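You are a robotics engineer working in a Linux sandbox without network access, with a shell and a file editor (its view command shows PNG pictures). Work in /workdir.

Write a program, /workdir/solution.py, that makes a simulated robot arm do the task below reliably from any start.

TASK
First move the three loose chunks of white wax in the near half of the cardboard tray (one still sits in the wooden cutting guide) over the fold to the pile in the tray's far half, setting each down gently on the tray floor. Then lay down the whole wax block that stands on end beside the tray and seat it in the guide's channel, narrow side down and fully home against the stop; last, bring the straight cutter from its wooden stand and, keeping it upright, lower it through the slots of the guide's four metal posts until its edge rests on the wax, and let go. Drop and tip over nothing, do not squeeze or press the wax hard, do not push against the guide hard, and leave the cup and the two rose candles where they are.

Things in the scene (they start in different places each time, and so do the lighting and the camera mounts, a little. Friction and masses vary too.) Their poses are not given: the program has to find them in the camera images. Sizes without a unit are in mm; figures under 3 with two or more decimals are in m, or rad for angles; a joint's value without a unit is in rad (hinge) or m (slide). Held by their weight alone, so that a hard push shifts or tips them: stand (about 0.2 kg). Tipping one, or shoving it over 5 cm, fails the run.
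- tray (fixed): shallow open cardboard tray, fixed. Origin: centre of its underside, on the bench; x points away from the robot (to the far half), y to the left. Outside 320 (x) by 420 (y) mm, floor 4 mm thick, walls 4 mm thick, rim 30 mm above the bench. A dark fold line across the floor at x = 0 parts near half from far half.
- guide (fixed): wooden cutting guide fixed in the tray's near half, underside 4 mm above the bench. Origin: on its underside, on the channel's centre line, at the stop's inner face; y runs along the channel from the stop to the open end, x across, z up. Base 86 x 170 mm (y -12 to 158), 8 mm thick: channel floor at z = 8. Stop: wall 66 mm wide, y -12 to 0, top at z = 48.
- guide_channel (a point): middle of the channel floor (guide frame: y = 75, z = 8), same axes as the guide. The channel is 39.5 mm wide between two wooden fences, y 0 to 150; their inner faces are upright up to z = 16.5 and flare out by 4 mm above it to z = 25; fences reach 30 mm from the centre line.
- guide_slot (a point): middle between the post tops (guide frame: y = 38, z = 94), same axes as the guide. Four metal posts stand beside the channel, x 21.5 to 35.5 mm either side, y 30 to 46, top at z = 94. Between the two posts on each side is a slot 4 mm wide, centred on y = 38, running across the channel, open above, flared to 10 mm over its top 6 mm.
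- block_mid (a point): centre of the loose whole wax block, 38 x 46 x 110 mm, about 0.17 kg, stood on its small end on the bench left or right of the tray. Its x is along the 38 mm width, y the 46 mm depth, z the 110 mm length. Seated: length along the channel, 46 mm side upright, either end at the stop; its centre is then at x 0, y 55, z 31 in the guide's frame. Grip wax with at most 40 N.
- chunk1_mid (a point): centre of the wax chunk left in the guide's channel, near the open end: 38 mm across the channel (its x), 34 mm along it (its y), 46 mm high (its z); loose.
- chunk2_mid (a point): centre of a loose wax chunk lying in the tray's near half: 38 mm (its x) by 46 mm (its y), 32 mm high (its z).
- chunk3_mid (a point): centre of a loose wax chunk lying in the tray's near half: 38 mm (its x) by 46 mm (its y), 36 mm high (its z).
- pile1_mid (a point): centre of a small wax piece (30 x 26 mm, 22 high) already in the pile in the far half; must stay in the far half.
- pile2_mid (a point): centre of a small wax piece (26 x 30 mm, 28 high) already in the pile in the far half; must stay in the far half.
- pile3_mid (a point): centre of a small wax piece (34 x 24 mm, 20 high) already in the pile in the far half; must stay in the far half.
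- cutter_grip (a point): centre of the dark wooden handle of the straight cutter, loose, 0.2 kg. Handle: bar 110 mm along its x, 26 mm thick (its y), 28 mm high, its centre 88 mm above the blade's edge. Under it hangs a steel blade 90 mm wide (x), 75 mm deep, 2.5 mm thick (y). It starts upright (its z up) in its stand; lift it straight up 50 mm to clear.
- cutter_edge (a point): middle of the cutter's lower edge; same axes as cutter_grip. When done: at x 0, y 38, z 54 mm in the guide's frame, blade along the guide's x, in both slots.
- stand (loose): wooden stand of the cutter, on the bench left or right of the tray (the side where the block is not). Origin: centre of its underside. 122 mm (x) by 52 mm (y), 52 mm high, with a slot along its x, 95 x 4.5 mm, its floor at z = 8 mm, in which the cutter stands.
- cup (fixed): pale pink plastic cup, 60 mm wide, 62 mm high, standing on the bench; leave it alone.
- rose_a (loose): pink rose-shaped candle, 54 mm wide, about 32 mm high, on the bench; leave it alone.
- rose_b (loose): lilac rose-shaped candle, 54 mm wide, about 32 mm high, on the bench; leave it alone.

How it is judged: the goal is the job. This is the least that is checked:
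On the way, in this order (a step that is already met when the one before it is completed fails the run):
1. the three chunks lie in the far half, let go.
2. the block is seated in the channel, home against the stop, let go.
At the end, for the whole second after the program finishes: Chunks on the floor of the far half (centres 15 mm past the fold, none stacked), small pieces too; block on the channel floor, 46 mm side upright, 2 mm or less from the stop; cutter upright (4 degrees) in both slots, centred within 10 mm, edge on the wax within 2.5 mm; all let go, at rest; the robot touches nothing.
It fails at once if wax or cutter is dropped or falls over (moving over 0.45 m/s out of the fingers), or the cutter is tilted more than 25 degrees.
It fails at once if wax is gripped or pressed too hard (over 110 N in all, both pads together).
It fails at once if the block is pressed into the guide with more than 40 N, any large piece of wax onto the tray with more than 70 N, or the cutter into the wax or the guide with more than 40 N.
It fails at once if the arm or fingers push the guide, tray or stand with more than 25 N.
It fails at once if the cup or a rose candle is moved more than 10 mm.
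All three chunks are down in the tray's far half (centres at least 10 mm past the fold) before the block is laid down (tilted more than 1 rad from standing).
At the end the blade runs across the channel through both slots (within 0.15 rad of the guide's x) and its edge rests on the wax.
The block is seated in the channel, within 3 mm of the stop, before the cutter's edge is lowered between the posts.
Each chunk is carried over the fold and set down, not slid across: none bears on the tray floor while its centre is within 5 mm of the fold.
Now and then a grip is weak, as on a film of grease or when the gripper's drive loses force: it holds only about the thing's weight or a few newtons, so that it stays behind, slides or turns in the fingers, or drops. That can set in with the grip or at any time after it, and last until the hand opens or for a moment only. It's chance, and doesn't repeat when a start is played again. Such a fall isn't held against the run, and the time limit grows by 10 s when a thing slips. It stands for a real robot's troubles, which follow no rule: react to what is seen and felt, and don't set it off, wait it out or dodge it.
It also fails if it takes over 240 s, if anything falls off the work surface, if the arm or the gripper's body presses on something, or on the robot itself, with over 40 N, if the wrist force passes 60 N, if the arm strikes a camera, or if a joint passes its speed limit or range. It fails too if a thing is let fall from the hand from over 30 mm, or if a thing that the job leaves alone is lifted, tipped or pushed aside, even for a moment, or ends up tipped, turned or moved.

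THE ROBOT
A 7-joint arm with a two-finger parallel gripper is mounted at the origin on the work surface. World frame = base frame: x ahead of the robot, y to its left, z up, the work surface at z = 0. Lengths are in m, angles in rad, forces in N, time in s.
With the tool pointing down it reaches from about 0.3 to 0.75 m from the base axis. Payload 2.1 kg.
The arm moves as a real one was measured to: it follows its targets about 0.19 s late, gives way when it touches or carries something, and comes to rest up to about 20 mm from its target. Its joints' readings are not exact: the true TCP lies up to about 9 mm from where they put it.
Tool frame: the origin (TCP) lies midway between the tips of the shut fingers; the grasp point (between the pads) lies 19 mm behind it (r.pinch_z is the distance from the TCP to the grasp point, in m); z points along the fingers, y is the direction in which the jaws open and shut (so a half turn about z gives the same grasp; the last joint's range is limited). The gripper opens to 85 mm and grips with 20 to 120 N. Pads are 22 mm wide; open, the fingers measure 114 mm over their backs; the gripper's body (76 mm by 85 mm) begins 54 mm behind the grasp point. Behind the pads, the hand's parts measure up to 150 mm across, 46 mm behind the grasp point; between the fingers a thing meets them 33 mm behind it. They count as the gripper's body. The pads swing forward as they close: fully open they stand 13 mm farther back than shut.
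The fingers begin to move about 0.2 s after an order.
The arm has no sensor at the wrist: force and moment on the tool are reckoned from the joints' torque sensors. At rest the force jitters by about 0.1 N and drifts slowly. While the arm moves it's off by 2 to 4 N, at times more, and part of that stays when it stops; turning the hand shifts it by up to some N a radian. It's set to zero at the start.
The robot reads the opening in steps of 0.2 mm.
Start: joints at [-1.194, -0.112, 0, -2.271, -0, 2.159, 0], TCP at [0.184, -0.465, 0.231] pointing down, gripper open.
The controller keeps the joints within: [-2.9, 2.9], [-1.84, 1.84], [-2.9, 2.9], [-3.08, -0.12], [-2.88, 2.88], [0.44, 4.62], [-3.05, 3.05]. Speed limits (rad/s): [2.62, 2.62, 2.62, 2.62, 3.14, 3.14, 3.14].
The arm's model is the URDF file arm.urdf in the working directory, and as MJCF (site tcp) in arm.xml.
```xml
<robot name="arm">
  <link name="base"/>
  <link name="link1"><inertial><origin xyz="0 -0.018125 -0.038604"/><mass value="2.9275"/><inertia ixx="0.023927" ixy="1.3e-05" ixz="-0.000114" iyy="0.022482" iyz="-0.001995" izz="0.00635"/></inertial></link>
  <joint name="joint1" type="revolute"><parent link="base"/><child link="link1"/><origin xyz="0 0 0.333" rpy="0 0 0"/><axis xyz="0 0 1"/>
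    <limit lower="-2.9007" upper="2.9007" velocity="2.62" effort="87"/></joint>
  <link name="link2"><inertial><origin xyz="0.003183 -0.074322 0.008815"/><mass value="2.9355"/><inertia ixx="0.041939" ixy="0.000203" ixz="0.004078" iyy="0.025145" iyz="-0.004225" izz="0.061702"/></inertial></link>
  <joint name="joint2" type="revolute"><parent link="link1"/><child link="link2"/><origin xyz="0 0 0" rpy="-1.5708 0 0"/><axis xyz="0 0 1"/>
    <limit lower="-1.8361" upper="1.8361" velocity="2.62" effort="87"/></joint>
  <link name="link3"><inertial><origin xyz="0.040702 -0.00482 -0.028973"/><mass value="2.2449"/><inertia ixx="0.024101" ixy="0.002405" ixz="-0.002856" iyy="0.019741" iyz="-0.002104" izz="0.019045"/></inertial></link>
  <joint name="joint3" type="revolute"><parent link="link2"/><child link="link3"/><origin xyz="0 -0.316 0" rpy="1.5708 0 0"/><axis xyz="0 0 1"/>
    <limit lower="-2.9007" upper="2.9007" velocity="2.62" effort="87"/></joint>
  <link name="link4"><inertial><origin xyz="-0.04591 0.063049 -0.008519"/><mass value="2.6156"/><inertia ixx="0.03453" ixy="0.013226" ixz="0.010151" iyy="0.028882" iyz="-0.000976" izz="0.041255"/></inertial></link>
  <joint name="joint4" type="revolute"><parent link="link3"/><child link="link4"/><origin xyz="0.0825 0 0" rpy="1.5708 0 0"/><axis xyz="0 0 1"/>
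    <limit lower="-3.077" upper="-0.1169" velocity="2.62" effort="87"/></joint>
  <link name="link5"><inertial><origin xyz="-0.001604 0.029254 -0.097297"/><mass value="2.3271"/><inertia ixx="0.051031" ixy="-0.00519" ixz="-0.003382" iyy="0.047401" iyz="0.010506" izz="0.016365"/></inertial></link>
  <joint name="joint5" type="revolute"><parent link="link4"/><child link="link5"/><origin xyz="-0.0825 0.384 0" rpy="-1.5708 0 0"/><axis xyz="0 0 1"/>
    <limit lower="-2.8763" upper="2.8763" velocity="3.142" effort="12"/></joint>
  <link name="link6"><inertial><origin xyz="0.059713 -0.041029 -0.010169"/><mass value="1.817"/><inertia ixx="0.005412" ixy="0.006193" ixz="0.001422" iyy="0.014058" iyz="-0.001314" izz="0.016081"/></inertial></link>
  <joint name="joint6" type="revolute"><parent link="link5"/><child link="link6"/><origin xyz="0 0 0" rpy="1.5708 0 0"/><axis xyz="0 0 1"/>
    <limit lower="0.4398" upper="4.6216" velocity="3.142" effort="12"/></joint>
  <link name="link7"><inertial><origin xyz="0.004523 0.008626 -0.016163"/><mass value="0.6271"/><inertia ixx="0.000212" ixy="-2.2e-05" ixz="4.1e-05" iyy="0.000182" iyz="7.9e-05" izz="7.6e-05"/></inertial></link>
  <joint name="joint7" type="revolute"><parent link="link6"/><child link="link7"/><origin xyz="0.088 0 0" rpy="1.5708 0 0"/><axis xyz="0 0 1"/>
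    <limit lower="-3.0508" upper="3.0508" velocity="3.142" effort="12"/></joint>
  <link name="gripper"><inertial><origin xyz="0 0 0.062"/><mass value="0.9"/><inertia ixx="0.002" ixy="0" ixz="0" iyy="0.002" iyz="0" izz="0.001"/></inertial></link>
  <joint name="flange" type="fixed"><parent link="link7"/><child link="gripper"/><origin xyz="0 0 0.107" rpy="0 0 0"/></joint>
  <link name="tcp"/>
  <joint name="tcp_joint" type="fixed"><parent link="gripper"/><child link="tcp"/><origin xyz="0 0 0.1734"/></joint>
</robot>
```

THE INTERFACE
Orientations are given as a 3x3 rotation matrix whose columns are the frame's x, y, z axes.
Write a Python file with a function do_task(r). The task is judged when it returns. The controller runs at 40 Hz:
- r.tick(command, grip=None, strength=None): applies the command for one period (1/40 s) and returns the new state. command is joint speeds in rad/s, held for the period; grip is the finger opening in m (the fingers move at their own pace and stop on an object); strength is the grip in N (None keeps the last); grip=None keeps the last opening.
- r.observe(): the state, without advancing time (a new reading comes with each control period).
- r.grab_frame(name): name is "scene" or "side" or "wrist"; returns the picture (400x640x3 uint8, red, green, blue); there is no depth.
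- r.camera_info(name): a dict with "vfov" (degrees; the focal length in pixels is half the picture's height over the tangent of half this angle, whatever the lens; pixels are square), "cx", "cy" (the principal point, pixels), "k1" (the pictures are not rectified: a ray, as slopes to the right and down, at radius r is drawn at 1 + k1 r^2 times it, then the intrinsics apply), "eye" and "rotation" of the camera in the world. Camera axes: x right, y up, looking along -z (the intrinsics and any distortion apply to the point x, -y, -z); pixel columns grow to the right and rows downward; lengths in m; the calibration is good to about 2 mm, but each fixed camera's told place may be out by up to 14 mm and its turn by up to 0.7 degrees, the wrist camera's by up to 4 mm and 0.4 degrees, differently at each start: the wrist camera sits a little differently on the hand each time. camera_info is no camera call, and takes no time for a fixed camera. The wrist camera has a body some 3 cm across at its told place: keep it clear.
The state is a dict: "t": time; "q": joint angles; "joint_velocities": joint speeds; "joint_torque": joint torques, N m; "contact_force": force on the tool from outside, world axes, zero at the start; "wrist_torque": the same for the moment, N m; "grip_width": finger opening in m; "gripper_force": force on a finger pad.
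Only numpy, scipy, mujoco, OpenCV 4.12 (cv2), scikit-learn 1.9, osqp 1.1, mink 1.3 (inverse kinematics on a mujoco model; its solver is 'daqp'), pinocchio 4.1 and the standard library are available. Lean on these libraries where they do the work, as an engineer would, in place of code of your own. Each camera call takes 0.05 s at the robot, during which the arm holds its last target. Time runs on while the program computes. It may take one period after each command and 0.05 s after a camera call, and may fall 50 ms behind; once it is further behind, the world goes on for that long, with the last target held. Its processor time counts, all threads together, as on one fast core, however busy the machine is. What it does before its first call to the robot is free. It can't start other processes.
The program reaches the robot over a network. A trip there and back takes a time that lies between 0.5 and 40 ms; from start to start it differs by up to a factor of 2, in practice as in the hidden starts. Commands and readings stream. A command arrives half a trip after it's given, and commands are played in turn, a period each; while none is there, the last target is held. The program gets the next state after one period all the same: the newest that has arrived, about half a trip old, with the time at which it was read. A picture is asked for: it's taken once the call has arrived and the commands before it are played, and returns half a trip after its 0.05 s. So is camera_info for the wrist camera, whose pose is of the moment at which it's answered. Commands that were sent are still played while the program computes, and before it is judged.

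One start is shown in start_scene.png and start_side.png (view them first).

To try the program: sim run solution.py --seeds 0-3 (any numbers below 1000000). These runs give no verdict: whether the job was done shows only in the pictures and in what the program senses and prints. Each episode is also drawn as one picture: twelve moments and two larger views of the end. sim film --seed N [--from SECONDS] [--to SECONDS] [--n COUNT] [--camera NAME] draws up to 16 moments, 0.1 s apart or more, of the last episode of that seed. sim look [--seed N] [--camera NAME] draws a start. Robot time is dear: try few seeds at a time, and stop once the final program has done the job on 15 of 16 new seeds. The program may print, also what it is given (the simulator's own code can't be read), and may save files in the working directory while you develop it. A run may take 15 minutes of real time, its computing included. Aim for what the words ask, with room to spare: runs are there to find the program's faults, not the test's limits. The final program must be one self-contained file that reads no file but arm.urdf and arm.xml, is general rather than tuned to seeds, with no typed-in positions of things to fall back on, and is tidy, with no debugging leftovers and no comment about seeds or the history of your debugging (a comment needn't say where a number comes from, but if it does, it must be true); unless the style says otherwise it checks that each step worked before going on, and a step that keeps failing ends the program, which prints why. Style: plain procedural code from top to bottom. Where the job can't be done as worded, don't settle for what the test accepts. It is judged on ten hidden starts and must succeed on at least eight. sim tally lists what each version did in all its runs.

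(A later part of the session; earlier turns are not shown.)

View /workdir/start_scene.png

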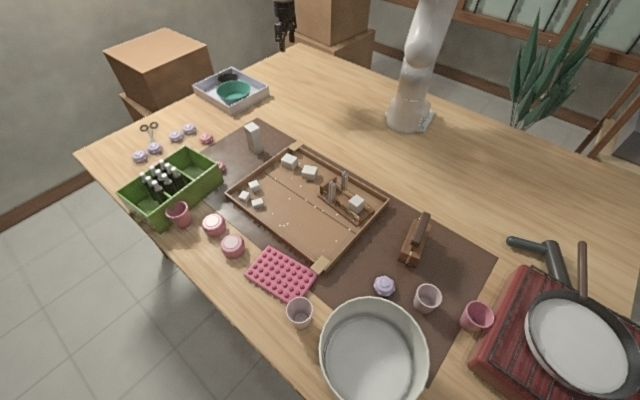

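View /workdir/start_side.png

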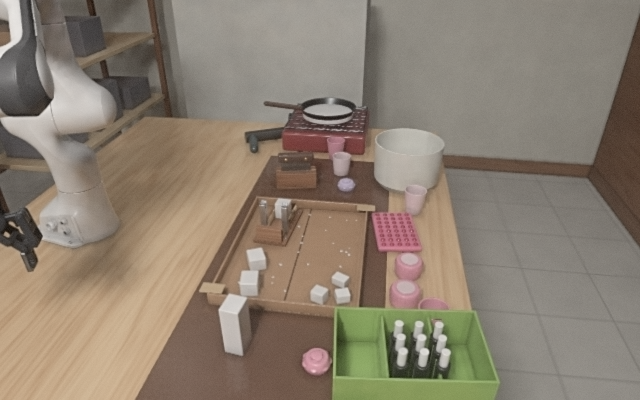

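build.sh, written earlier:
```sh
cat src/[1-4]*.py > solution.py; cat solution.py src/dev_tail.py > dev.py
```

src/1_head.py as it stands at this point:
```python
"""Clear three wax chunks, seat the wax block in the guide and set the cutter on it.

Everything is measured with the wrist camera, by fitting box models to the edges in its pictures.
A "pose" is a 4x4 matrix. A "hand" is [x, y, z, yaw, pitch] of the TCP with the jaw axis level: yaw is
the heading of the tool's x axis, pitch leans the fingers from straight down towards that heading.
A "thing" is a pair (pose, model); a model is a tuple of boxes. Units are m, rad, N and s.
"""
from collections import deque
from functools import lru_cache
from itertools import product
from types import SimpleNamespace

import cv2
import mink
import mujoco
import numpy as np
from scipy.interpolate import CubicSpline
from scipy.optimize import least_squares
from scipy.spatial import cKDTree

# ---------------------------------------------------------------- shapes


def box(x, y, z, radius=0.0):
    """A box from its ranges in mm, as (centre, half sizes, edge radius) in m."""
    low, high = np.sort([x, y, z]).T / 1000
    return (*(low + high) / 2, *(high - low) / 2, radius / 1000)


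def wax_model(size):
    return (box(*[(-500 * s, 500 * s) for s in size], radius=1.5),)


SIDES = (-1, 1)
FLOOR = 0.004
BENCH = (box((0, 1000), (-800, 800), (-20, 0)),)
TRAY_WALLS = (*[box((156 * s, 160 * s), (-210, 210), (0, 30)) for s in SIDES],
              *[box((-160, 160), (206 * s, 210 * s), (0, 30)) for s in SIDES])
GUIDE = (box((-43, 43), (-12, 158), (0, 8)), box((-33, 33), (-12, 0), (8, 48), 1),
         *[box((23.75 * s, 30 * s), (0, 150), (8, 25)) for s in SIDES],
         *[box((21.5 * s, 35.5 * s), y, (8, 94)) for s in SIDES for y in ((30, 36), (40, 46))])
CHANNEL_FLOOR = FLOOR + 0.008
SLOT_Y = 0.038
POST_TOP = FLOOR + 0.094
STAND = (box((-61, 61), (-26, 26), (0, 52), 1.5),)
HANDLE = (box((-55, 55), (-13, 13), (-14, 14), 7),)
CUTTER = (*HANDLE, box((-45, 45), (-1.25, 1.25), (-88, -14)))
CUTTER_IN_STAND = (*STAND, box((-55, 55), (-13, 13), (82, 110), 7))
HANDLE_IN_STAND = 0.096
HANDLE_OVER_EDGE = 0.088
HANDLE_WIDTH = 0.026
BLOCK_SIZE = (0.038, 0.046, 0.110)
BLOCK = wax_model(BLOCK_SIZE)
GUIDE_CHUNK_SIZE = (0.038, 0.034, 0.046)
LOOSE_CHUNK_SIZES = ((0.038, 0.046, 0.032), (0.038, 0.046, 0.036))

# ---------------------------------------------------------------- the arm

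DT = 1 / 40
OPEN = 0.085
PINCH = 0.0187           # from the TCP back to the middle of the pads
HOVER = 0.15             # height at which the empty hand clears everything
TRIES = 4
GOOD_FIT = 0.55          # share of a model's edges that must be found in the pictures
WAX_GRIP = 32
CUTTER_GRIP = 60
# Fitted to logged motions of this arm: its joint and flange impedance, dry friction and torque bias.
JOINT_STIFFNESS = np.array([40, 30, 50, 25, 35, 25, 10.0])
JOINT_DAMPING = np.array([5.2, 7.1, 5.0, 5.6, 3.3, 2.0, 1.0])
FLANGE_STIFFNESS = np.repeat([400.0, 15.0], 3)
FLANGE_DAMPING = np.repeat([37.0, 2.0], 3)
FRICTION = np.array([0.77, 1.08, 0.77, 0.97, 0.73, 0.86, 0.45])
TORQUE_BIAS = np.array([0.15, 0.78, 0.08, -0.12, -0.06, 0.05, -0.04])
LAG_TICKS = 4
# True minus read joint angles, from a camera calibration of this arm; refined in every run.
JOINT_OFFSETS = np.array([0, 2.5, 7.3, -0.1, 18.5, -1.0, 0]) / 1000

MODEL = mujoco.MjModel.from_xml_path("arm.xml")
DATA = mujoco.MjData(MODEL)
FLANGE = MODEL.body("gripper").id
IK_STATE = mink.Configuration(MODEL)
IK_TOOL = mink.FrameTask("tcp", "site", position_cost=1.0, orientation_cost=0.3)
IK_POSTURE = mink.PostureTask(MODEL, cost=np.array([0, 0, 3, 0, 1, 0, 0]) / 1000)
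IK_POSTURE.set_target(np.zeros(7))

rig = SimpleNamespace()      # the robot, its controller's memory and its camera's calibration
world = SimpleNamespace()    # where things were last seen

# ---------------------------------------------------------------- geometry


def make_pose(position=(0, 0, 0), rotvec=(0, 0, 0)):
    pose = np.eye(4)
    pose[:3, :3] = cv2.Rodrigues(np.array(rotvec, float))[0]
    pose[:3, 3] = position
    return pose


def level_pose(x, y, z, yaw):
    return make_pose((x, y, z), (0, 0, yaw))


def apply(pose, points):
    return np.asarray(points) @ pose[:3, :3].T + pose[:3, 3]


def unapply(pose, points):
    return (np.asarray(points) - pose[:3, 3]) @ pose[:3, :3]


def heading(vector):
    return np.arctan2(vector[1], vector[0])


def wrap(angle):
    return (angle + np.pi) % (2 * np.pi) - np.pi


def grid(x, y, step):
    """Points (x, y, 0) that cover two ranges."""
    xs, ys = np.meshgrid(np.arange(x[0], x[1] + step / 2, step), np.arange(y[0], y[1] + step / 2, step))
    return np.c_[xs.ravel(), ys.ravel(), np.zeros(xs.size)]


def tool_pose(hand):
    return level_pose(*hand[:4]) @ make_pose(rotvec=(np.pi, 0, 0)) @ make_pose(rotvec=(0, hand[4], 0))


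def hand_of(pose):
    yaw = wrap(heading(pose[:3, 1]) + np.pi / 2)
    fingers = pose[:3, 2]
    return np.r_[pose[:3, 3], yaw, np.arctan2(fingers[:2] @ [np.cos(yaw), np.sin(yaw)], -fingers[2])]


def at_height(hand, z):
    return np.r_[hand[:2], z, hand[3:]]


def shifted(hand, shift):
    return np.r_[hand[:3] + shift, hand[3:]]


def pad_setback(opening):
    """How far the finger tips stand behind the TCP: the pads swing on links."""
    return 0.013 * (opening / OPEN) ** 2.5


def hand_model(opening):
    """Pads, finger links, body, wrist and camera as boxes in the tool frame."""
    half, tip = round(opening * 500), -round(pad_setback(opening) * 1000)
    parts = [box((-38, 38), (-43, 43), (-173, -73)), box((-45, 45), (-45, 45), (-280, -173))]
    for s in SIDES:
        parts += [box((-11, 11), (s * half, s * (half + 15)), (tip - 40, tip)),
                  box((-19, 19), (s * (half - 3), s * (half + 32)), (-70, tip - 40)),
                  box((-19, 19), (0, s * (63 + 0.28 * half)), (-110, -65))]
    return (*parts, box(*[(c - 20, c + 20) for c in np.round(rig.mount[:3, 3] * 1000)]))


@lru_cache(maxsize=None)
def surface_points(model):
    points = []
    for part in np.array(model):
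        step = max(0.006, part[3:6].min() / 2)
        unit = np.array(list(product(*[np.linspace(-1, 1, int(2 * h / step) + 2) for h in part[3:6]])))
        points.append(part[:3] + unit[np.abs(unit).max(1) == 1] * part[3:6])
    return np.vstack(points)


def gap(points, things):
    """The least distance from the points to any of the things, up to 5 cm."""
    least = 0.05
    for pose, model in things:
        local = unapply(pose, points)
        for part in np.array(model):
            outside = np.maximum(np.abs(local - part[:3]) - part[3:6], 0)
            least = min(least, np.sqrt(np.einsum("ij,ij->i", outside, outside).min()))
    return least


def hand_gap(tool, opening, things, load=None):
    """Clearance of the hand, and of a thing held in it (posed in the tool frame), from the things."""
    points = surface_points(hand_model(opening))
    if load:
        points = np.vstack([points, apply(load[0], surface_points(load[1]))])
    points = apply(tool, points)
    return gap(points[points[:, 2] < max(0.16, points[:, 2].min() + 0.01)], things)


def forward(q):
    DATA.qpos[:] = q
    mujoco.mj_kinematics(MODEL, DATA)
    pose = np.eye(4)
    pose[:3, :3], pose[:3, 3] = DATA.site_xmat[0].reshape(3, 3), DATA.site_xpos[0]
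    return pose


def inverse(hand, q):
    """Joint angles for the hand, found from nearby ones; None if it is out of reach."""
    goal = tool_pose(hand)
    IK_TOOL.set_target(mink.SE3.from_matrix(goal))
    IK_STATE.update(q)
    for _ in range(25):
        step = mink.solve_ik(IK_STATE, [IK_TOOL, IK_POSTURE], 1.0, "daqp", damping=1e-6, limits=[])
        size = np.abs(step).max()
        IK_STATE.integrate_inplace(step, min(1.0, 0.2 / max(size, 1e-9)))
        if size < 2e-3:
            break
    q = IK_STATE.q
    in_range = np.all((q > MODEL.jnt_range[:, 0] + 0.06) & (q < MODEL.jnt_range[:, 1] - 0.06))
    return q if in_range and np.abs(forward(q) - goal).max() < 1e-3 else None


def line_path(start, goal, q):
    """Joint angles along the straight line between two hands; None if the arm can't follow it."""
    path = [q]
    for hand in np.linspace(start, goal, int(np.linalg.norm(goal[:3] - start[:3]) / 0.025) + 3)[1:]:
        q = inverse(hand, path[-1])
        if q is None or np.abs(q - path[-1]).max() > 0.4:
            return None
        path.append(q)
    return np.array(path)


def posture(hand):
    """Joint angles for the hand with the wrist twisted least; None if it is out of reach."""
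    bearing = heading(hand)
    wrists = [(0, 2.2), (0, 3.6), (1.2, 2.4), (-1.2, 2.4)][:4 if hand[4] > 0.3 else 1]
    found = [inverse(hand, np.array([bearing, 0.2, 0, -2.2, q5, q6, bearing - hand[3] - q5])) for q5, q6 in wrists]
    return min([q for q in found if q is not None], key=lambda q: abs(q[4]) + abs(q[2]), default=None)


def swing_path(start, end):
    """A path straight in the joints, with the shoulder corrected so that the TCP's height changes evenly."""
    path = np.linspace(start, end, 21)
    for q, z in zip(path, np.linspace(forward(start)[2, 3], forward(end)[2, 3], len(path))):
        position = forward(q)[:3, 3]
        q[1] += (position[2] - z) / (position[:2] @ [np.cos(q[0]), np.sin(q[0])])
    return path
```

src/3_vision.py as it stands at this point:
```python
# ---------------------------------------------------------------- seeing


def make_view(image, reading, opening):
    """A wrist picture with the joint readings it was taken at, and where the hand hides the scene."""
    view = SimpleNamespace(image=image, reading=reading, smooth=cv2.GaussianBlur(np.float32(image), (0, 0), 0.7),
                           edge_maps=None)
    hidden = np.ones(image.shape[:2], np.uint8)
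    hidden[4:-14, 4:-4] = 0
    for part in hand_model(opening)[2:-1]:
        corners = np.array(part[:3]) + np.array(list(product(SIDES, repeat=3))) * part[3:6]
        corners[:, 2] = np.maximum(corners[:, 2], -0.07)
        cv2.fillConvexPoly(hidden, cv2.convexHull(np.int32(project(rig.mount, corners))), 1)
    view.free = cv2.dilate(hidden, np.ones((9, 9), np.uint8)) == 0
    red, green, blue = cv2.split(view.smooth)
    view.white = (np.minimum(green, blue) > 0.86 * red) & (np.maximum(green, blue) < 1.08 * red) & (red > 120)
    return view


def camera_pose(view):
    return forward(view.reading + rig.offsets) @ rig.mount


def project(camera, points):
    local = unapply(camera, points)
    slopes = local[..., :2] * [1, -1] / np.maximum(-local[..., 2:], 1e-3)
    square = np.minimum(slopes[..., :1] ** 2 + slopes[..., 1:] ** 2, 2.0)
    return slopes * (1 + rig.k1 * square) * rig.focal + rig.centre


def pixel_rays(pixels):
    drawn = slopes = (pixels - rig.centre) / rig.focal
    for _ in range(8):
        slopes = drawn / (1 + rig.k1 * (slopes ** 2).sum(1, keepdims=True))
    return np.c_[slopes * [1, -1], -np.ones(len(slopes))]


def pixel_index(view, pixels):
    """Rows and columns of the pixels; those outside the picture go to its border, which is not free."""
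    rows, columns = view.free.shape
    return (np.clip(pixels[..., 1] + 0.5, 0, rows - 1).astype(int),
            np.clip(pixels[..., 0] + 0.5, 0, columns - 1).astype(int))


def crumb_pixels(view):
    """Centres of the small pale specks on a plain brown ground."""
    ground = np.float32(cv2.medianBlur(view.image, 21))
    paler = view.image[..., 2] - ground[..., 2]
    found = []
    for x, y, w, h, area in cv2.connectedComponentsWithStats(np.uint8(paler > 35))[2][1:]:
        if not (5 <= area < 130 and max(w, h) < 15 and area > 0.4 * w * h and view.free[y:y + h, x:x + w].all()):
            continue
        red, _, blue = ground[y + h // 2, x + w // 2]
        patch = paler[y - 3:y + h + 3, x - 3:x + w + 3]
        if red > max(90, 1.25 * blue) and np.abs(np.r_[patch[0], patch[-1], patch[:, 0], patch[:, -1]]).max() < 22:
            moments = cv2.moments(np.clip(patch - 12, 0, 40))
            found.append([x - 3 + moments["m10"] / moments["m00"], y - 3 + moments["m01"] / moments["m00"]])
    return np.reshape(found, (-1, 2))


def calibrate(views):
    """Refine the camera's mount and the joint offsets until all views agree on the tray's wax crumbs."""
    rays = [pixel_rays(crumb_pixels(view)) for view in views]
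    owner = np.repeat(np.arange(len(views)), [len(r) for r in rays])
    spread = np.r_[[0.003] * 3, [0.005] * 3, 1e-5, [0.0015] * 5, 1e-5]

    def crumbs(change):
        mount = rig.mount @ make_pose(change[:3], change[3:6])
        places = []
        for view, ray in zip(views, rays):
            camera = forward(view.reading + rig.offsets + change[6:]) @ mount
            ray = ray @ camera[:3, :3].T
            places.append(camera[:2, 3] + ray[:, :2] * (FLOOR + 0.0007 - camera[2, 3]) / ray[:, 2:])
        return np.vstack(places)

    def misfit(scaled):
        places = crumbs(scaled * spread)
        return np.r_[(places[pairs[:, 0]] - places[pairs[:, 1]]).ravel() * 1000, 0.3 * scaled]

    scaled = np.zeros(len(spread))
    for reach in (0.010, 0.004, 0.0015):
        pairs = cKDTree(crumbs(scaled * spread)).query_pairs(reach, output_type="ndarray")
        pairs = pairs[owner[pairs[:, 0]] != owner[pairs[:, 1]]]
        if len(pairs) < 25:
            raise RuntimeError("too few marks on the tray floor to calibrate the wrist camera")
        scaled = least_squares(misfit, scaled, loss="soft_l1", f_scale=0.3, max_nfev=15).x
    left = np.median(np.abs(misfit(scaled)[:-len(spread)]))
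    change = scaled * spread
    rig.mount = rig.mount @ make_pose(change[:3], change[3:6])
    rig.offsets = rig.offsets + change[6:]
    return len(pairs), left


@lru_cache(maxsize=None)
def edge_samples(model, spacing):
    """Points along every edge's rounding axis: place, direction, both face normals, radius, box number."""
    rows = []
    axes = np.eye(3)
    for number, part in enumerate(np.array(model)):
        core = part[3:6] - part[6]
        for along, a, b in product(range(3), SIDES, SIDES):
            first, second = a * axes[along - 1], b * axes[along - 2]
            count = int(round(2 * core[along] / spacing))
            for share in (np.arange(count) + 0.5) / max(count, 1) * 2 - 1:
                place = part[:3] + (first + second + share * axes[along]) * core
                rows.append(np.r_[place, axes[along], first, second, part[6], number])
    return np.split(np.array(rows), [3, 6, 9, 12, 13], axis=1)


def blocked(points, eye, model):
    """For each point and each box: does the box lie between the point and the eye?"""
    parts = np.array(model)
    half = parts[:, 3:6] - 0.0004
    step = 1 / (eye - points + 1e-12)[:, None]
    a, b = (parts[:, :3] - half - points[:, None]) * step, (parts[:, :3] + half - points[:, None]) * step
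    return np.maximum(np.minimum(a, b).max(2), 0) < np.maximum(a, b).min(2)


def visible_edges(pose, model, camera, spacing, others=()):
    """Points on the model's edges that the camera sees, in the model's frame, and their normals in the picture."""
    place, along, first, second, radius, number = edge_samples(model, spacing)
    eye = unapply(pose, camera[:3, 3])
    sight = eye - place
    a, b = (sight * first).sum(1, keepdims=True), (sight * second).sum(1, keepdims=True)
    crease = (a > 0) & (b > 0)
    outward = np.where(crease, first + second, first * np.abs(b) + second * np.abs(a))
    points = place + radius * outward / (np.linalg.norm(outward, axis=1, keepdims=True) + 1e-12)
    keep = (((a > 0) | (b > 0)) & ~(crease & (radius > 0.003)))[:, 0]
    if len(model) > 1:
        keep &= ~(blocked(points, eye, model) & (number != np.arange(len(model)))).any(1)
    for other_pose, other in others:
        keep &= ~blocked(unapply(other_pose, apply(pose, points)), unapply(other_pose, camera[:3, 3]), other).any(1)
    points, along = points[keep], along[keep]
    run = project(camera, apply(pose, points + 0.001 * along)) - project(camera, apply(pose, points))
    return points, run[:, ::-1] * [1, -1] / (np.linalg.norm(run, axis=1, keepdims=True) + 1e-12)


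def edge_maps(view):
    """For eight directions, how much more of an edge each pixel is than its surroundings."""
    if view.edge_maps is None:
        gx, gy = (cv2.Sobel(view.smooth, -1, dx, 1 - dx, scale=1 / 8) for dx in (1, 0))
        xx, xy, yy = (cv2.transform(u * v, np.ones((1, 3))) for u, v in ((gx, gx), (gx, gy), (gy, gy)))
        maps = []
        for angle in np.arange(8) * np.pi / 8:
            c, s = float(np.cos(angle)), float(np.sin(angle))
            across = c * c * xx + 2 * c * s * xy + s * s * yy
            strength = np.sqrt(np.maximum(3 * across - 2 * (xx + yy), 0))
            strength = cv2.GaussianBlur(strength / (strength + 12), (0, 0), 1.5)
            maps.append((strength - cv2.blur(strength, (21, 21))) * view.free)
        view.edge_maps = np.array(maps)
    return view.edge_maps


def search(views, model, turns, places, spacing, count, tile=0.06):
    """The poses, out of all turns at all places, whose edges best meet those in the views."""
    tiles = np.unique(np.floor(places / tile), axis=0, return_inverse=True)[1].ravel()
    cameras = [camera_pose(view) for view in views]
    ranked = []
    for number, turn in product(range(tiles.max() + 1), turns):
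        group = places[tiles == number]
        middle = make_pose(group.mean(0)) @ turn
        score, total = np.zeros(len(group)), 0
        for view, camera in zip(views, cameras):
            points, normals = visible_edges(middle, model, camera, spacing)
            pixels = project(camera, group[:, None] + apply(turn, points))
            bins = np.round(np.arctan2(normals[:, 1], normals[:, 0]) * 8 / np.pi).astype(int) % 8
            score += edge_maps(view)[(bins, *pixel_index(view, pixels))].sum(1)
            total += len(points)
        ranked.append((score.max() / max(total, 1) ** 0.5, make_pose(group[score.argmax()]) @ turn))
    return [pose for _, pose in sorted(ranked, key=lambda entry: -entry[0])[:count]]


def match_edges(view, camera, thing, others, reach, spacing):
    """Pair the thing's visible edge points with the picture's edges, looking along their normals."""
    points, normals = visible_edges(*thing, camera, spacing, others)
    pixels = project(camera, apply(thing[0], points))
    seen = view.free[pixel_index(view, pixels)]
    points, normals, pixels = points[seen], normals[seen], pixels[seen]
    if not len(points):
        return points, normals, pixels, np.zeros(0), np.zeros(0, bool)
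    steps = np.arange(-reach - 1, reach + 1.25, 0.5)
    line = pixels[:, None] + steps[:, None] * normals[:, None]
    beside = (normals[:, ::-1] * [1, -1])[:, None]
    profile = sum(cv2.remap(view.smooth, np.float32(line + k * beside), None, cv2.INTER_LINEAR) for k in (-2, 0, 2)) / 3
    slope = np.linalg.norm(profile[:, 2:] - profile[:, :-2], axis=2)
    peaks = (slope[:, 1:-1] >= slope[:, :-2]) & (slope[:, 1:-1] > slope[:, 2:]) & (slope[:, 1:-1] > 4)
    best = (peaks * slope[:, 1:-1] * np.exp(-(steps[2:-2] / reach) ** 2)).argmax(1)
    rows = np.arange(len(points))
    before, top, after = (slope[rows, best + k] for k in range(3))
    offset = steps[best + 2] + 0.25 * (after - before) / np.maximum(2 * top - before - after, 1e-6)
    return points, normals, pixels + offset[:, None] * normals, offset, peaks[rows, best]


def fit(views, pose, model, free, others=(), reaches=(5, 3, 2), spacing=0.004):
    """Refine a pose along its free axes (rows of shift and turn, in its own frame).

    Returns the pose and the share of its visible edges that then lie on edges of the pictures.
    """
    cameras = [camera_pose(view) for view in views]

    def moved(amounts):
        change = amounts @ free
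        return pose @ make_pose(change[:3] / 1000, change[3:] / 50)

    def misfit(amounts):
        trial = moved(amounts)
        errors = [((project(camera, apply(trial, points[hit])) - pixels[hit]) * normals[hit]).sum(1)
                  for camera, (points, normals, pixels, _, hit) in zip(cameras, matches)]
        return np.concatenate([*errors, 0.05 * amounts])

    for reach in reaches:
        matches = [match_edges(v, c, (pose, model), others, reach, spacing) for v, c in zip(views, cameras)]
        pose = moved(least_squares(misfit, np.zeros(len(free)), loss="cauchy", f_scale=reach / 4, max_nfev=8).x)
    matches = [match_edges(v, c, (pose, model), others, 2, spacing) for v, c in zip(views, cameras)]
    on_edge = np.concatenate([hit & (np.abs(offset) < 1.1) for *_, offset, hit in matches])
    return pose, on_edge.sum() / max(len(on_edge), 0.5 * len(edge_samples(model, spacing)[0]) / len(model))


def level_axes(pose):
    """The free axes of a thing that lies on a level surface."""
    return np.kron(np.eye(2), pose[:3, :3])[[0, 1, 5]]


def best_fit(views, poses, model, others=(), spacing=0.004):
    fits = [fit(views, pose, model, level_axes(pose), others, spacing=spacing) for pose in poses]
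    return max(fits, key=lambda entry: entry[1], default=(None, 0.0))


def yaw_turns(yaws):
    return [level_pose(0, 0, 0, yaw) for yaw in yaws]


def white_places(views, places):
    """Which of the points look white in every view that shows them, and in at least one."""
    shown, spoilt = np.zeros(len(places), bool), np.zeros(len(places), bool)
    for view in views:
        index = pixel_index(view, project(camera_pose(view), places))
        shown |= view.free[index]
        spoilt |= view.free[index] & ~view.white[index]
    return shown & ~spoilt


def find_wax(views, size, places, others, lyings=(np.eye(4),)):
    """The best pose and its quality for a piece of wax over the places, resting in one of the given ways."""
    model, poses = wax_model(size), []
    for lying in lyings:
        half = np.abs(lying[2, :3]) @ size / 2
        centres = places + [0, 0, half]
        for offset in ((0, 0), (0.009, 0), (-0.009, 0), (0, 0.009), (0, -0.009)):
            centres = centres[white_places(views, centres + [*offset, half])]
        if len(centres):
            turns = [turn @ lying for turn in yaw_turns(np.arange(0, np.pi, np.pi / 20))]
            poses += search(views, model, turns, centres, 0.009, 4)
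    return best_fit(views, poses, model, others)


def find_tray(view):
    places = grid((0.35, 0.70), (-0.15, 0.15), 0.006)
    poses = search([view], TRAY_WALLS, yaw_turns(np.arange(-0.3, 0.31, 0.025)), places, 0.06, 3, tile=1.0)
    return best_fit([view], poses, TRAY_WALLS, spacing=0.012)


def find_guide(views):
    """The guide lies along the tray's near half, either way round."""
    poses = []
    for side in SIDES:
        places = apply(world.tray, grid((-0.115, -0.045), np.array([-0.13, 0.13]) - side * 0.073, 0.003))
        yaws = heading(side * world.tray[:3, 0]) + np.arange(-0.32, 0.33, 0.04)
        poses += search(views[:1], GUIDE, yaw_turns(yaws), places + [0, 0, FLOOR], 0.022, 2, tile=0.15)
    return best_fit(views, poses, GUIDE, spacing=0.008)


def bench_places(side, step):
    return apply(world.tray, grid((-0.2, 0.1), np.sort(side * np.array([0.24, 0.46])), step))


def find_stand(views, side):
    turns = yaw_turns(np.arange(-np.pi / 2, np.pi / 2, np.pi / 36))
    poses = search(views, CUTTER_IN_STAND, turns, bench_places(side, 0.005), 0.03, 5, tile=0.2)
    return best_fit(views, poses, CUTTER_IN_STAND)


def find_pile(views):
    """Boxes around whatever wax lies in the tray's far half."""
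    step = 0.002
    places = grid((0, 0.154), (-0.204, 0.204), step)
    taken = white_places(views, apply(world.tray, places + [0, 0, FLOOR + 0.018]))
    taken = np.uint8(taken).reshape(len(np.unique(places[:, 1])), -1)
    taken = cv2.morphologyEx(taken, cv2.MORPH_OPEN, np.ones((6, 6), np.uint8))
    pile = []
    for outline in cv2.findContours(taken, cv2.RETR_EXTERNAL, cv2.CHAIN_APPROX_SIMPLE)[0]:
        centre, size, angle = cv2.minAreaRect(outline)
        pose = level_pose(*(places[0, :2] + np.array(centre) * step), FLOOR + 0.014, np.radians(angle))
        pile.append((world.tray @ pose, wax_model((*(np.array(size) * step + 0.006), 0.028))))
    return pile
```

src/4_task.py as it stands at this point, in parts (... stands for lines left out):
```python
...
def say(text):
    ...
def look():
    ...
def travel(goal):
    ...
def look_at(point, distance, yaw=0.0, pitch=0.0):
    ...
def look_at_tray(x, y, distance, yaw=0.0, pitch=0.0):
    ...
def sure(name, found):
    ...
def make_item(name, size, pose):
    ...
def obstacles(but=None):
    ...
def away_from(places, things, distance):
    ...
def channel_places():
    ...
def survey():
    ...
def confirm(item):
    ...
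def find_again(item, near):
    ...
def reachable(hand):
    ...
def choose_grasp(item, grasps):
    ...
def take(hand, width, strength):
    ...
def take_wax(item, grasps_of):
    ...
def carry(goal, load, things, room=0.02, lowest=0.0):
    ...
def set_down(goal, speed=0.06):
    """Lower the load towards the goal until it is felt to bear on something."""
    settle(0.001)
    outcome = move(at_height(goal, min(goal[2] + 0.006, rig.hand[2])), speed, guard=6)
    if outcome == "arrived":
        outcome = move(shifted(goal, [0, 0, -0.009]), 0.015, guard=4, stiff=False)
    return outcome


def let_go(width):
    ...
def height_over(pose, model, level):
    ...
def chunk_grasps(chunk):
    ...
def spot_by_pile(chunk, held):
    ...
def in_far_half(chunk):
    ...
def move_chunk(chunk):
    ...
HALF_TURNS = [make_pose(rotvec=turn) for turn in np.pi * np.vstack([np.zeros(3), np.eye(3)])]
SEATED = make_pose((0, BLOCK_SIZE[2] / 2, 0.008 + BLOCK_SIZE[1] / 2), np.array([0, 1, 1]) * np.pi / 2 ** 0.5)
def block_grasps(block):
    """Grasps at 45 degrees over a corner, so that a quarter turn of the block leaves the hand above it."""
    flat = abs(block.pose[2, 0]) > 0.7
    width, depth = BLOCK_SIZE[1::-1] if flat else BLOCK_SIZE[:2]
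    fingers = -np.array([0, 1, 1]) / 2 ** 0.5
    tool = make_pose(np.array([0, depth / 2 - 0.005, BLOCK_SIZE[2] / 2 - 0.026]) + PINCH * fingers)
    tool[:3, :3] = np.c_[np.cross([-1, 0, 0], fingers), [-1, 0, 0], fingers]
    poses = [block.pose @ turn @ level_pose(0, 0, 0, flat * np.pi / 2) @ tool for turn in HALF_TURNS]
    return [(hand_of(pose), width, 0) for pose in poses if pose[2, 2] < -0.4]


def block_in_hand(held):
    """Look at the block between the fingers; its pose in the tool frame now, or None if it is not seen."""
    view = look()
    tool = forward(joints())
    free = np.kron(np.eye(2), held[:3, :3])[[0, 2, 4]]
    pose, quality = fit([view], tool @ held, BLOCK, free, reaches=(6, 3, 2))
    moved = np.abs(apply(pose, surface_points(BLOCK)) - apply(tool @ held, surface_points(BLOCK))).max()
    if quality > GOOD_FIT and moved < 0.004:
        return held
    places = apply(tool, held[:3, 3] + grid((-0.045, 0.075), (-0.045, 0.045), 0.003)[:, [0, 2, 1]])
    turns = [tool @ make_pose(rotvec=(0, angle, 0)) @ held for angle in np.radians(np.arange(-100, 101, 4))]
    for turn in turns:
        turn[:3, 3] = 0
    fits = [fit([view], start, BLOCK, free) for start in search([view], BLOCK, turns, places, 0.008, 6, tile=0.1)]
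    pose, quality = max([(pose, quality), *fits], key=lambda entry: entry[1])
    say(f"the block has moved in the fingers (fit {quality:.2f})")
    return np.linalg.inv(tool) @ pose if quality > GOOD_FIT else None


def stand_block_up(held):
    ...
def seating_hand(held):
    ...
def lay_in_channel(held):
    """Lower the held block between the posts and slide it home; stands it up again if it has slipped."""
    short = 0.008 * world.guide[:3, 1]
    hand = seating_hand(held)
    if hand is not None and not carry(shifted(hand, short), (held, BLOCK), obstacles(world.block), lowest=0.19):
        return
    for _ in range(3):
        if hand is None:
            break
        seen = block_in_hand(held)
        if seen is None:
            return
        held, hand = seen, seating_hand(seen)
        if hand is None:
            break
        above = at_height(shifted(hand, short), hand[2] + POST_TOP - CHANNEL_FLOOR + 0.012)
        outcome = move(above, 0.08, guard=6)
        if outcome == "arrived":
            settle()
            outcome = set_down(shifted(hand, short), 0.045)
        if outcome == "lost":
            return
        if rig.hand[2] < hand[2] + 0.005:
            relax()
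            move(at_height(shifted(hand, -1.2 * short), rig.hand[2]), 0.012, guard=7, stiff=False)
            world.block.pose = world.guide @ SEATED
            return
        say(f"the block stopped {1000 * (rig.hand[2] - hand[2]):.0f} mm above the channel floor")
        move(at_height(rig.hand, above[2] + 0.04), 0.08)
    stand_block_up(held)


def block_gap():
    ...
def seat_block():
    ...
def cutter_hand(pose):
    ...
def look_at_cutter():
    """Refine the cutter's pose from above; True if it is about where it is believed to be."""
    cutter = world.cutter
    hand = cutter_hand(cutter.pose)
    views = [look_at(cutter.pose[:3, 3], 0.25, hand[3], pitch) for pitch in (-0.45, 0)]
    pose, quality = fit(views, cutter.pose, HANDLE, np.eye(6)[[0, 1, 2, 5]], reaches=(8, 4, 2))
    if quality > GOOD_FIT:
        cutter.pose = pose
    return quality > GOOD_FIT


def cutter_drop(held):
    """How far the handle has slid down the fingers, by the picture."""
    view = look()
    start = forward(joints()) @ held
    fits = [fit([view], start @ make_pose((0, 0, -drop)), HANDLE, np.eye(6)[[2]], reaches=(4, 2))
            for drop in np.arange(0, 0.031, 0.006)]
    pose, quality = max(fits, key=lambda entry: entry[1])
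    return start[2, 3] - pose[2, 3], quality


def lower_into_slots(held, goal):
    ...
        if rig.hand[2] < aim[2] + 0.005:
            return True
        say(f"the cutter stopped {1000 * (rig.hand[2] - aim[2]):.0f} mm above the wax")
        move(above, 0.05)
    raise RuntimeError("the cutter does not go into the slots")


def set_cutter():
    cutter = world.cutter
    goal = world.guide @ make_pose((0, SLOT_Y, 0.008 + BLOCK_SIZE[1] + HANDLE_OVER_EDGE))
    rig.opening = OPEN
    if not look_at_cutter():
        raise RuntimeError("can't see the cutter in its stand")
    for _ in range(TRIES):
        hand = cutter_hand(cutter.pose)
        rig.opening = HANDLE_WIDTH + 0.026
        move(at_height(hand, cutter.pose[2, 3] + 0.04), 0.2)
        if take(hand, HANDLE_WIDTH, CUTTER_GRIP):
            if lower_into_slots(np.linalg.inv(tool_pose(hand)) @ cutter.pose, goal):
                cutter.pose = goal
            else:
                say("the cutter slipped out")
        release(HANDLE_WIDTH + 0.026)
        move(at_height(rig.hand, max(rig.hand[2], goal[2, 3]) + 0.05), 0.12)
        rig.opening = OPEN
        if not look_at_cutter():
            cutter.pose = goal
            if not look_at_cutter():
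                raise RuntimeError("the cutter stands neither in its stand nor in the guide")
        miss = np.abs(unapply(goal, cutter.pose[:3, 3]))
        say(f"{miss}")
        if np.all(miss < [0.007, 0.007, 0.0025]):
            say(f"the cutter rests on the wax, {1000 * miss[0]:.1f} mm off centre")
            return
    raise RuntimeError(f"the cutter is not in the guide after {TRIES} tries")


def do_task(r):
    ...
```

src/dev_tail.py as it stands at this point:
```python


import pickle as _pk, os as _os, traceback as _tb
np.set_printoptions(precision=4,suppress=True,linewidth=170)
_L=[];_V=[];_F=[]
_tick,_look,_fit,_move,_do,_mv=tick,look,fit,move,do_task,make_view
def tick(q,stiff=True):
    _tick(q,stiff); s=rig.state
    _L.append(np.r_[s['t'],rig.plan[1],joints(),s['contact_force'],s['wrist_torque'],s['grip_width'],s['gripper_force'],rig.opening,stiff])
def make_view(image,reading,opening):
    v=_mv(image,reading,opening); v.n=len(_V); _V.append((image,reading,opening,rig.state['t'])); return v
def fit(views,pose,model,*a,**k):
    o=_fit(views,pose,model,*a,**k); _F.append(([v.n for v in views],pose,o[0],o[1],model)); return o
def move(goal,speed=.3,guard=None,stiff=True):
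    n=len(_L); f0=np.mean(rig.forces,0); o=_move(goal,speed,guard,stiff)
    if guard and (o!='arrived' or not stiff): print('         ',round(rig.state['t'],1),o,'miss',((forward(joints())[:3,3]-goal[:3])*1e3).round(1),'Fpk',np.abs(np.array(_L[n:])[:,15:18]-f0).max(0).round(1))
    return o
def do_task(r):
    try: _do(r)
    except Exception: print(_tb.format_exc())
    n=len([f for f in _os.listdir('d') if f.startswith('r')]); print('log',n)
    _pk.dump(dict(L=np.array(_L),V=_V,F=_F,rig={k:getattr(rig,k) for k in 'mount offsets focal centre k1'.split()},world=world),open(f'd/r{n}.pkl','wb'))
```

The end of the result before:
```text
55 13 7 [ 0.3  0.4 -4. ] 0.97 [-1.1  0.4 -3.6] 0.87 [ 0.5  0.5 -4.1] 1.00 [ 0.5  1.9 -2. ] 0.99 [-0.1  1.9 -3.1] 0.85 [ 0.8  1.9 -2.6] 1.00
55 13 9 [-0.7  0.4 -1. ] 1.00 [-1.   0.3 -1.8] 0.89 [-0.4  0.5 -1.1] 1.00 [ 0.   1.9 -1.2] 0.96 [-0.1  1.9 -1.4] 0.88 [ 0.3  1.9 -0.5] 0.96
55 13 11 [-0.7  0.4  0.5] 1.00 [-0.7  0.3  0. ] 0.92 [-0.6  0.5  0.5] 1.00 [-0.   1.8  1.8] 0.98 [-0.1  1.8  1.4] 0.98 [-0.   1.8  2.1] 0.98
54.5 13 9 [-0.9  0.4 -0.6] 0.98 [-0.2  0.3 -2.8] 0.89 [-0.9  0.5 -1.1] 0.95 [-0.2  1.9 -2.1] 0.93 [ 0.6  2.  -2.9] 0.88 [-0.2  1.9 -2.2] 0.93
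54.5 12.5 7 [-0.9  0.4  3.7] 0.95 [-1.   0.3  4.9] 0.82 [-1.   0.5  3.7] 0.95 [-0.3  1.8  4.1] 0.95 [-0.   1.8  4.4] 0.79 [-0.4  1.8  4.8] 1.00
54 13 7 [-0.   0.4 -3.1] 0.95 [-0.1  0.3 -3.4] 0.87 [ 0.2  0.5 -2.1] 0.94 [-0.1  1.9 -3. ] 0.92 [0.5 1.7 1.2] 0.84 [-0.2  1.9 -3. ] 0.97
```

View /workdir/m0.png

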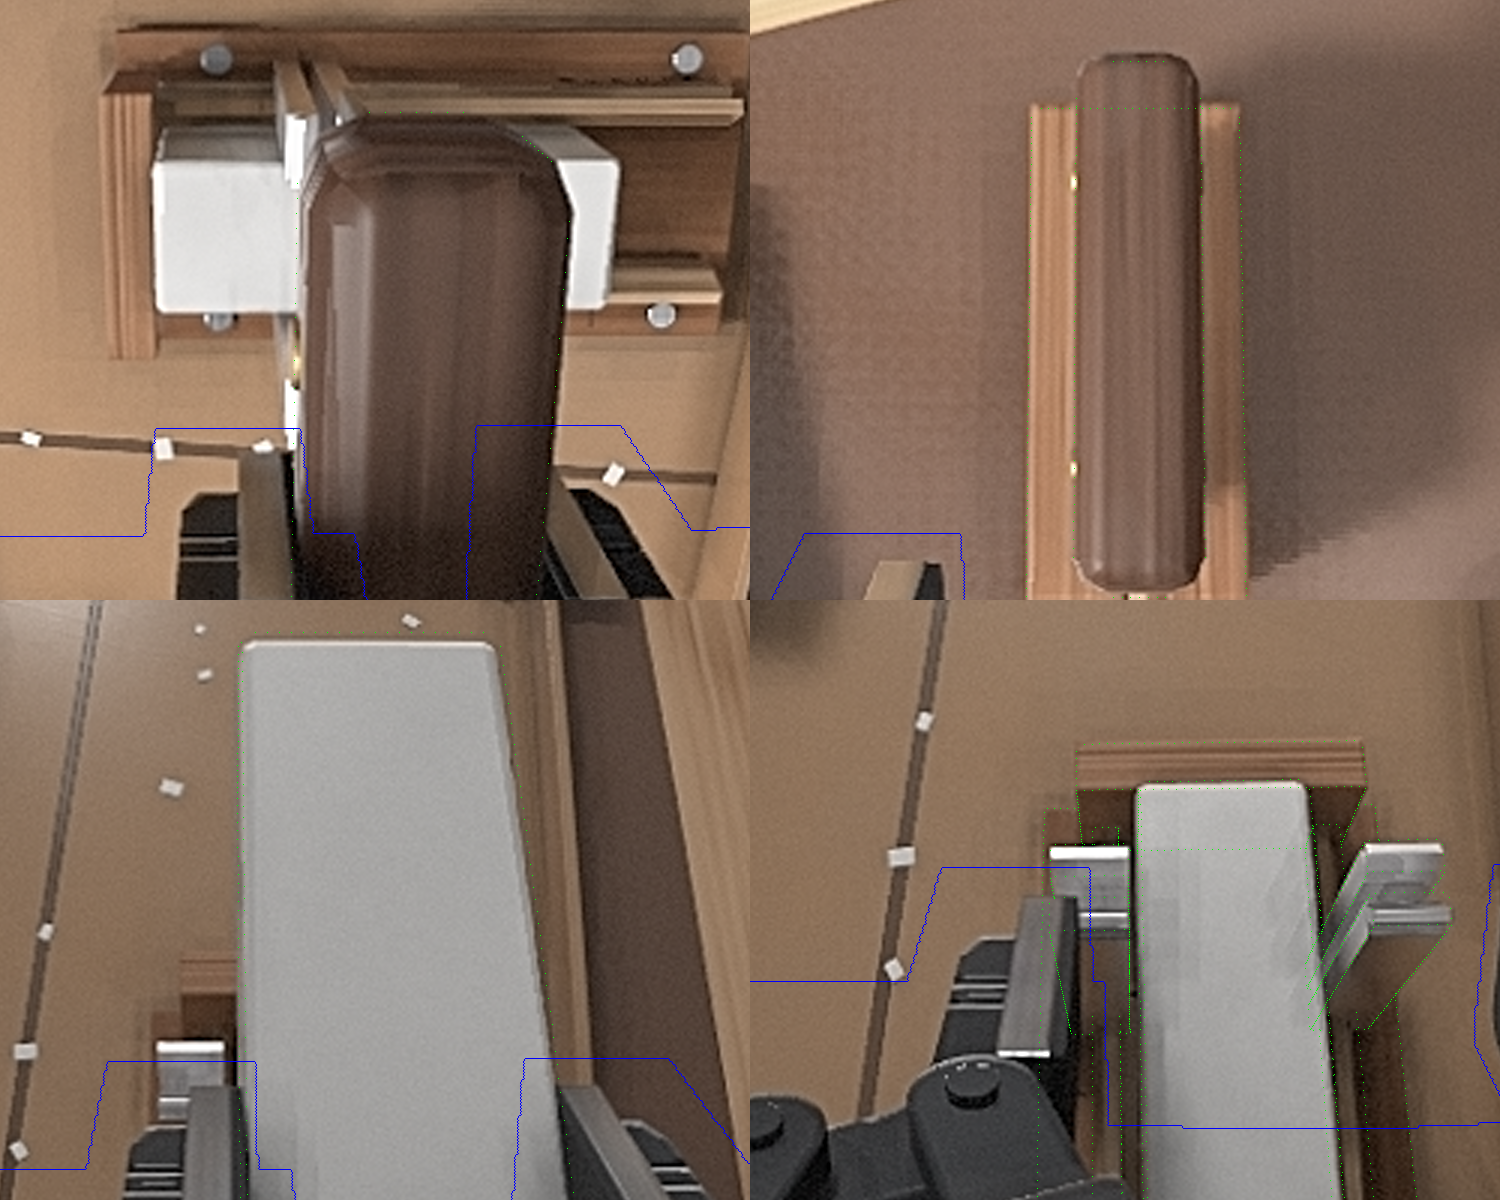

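```bash
cd /workdir; cat > ed.py <<'E'
def sub(f,*pairs):
    s=open(f).read()
    for a,b in zip(pairs[::2],pairs[1::2]):
        assert s.count(a)>=1,(f,a)
        s=s.replace(a,b)
    open(f,'w').write(s)
def cut(f,a,b,new):
    s=open(f).read(); i=s.index(a); j=s.index(b,i) if b else len(s); open(f,'w').write(s[:i]+new+s[j:])
H,M,V,T='src/1_head.py','src/2_motion.py','src/3_vision.py','src/4_task.py'
E
python - <<'E'
from ed import *
sub(H,"(-14, 14), 7)","(-14, 14), 9.5)","(82, 110), 7)","(82, 110), 9.5)")
cut(M,"def move(","def halt",'''def move(goal, speed, guard=None, give=None):
    """Move the hand in a straight line; see follow()."""
    return follow(line_path(rig.hand, goal, rig.plan[-1]), goal, speed, guard, give)


def swing(goal, speed):
    """Move the hand to a goal that is far away or differently turned; see follow()."""
    end = posture(goal)
    return follow(None if end is None else swing_path(rig.plan[-1], end), goal, speed)


def follow(path, goal, speed, guard=None, give=None):
    """Run along a joint path. Returns "arrived", "touched", or "lost" if the thing in the hand is gone.

    It has touched when the force against the motion has grown by the guard. If a give is named the arm is
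    left soft, so that what it meets can steer it, and it has also touched when it is held back by that much.
    """
    if path is None:
        raise RuntimeError(f"the arm can't reach {np.round(goal, 3)}")
    shift = goal[:3] - rig.hand[:3]
    direction = shift / (np.linalg.norm(shift) + 1e-9)
    cruise = max(np.linalg.norm(shift) / speed, np.abs(np.diff(path, axis=0)).max() * (len(path) - 1) / 1.3, 0.1)
    ramp = np.hanning(2 + round((0.25 + 1.2 * speed) / DT))
    progress = np.cumsum(np.convolve(np.ones(round(cruise / DT)), ramp))
    steps = CubicSpline(np.linspace(0, 1, len(path)), path)(progress / progress[-1])
    rest = np.mean(rig.forces, axis=0)
    rig.hand = goal
    for q in steps:
        tick(q, stiff=give is None)
        if lost_grip():
            halt()
            return "lost"
        push = (rest - np.mean(list(rig.forces)[-3:], axis=0)) @ direction
        behind = (forward(rig.plan[1]) - forward(joints()))[:3, 3] @ direction
        if (guard and push > (guard if behind > 0.002 else 2 * guard)) or (give and behind > give):
            relax()
            wait(0.2, stiff=False)
            relax()
            return "touched"
    if give:
        wait(0.15, stiff=False)
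        relax()
    return "arrived"


''')
sub(V,"max(len(on_edge), 0.5 * len(edge_samples(model, spacing)[0]) / len(model))","max(len(on_edge), 0.2 * len(edge_samples(model, spacing)[0]) / len(model))")
sub(T,"0.015, guard=4, stiff=False)","0.015, guard=7, give=0.005)",
"""            relax()
            move(at_height(shifted(hand, -1.2 * short), rig.hand[2]), 0.012, guard=7, stiff=False)
""","""            move(at_height(shifted(hand, -2 * short), rig.hand[2]), 0.018, guard=12, give=0.014)
""","moved < 0.004","moved < 0.005","BLOCK_SIZE[2] / 2 - 0.026","BLOCK_SIZE[2] / 2 - 0.030","rig.hand[2] < hand[2] + 0.005:\n            move","rig.hand[2] < hand[2] + 0.007:\n            move")
cut(T,"def cutter_drop","def set_cutter",'''def handle_is_at(pose):
    """Does the picture show the handle, still between the fingers, at this pose?"""
    seen, quality = fit([look()], pose, HANDLE, np.eye(6)[[0, 2]], reaches=(4, 2), spacing=0.002)
    return quality > GOOD_FIT and abs(seen[2, 3] - pose[2, 3]) < 0.004


def lower_into_slots(held, goal):
    """Bring the held cutter over the slots and lower it onto the wax; False if it is lost on the way."""
    hand = cutter_hand(goal)
    if not carry(hand, (held, CUTTER), obstacles(world.cutter), room=0.022):
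        return False
    above = rig.hand
    for aside in (0, 0.002, -0.002, 0):
        aim = shifted(hand, aside * world.guide[:3, 1])
        settle(0.001)
        outcome = move(shifted(aim, [0, 0, 0.030]), 0.04, guard=5)
        if outcome == "arrived":
            outcome = move(shifted(aim, [0, 0, -0.010]), 0.022, guard=8, give=0.008)
        if outcome == "lost":
            return False
        early = rig.hand[2] - aim[2]
        if early < 0.003 or (early < 0.032 and handle_is_at(goal)):
            return True
        say(f"the cutter stopped {1000 * early:.0f} mm above the wax")
        move(at_height(rig.hand, max(above[2], rig.hand[2] + 0.015)), 0.05)
    raise RuntimeError("the cutter does not go into the slots")


''')
sub(T,"""    pose, quality = fit(views, cutter.pose, HANDLE, np.eye(6)[[0, 1, 2, 5]], reaches=(8, 4, 2))
    if quality > GOOD_FIT:
        cutter.pose = pose
    return quality > GOOD_FIT""","""    pose, quality = fit(views, cutter.pose, HANDLE, level_axes(cutter.pose), reaches=(8, 4, 2))
    if quality > GOOD_FIT + 0.1:
        cutter.pose = pose
    return quality > GOOD_FIT + 0.1""","""        say(f"{miss}")
""","","[0.007, 0.007, 0.0025]","[0.007, 0.006, 0.002]")
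sub('src/dev_tail.py',"guard=None,stiff=True):\n    n=","guard=None,give=None):\n    n=","_move(goal,speed,guard,stiff)","_move(goal,speed,guard,give)","or not stiff","or give",
"    n=len([f for","""    L=np.array(_L); w=(L[:,23]==0)&(L[:,22]<24)&np.roll(L[:,23]==0,8)
    if w.any(): print('WEAK',L[w&~np.roll(w,1),0],L[w&~np.roll(w,-1),0],np.median(L[w,22]))
    n=len([f for""","n=len([f for f in _os.listdir('d') if f.startswith('r')]); print","n=int(abs(rig.mount[:3,3]@[1e7,1e8,1e9]))%10000; print")
E
sh build.sh; time sim run dev.py --seeds 1-4
```

```text
seed 1: ran (101.87 s, 2.73 s of it while the program computed)
  peaks (forces smoothed over 0.04 s; joint_speed as a share of its limit): {'wrist_N': 7.51, 'joint_speed': 0.52}
  printed:
      14.3 s  camera calibrated on 84 pairs of marks, to 0.08 mm
              30.7 touched miss [ 0.4 -0.2  9.1] Fpk [1.8 1.7 6. ]
      32.9 s  the guide chunk lies in the far half
              44.3 touched miss [ 0.4 -0.4  9.2] Fpk [2.1 1.  9.4]
      46.6 s  the first loose chunk lies in the far half
              57.4 touched miss [ 0.5 -0.   9. ] Fpk [2.2 1.  4.7]
      59.7 s  the second loose chunk lies in the far half
              76.0 touched miss [ 1.1  0.  10.9] Fpk [1.  2.2 6.1]
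              77.7 touched miss [ 0.7 16.3  0.9] Fpk [1.7 7.5 5.4]
      79.8 s  the block is seated, 1.0 mm from the stop
              95.0 touched miss [ 1.8 -0.1 10.3] Fpk [ 3.   2.2 13.6]
     100.2 s  the cutter rests on the wax, 1.7 mm off centre
     100.2 s  done
    log 6935
seed 2: ran (98.32 s, 2.65 s of it while the program computed)
  peaks (forces smoothed over 0.04 s; joint_speed as a share of its limit): {'wrist_N': 7.47, 'joint_speed': 0.52}
  printed:
      14.2 s  camera calibrated on 86 pairs of marks, to 0.08 mm
              28.0 touched miss [0.4 0.1 9.1] Fpk [0.8 1.3 6.3]
      30.2 s  the guide chunk lies in the far half
              41.8 touched miss [ 0.4 -0.2  9.3] Fpk [2.6 0.8 9.7]
      44.1 s  the first loose chunk lies in the far half
              54.9 touched miss [ 0.6 -0.4  9.1] Fpk [1.4 1.3 5.6]
      57.2 s  the second loose chunk lies in the far half
              72.7 touched miss [0.3 0.5 9.5] Fpk [1.1 1.2 8.5]
              74.4 touched miss [ 3.2 15.8  1.5] Fpk [1.6 7.1 6.1]
      76.6 s  the block is seated, 0.9 mm from the stop
              91.5 touched miss [ 1.6  0.4 10.3] Fpk [ 2.   1.5 11.1]
      96.7 s  the cutter rests on the wax, 1.5 mm off centre
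      96.7 s  done
    log 8840
seed 3: ran (98.06 s, 2.65 s of it while the program computed)
  peaks (forces smoothed over 0.04 s; joint_speed as a share of its limit): {'wrist_N': 7.35, 'joint_speed': 0.53}
  printed:
      14.3 s  camera calibrated on 82 pairs of marks, to 0.07 mm
              28.0 touched miss [ 0.2 -0.   9.1] Fpk [3.2 1.4 6.8]
      30.2 s  the guide chunk lies in the far half
              41.6 touched miss [ 0.3 -0.4  9.2] Fpk [ 2.8  0.8 10. ]
      43.9 s  the first loose chunk lies in the far half
              54.7 touched miss [0.5 0.  9. ] Fpk [1.  1.7 6.3]
      57.1 s  the second loose chunk lies in the far half
              72.4 touched miss [1.1 0.2 9.3] Fpk [2.7 1.8 6.1]
              74.1 touched miss [ 2.8 15.8  1. ] Fpk [1.7 7.2 5. ]
      76.3 s  the block is seated, 0.6 mm from the stop
              91.2 touched miss [ 1.6  0.3 10.3] Fpk [ 2.8  1.9 11.6]
      96.4 s  the cutter rests on the wax, 1.4 mm off centre
      96.4 s  done
    log 829
seed 4: ran (100.37 s, 2.5 s of it while the program computed)
  peaks (forces smoothed over 0.04 s; joint_speed as a share of its limit): {'wrist_N': 7.43, 'joint_speed': 0.51}
  printed:
      14.2 s  camera calibrated on 83 pairs of marks, to 0.07 mm
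              28.3 touched miss [ 0.2 -0.1  9.2] Fpk [1.1 1.3 7.5]
      30.5 s  the guide chunk lies in the far half
              42.9 touched miss [ 0.6 -0.4  9.3] Fpk [2.5 0.7 6.7]
      45.2 s  the first loose chunk lies in the far half
              57.5 touched miss [0.9 0.1 9.3] Fpk [1.3 1.3 4.4]
      59.9 s  the second loose chunk lies in the far half
              74.2 touched miss [0.4 0.5 8.6] Fpk [1.3 1.5 5.1]
              75.9 touched miss [ 2.7 15.8  1.3] Fpk [1.5 7.9 4.7]
      78.0 s  the block is seated, 1.0 mm from the stop
              93.4 touched miss [ 1.8 -0.1 10.2] Fpk [3.4 1.  9.8]
      98.7 s  the cutter rests on the wax, 1.9 mm off centre
      98.7 s  done
    log 7525
seed 1 drawn, picture: /workdir/pics/film_10_1.png
seed 2 drawn, picture: /workdir/pics/film_10_2.png
seed 3 drawn, picture: /workdir/pics/film_10_3.png
seed 4 drawn, picture: /workdir/pics/film_10_4.png
4 run

real	2m27.753s
user	0m0.043s
sys	0m0.017s
```

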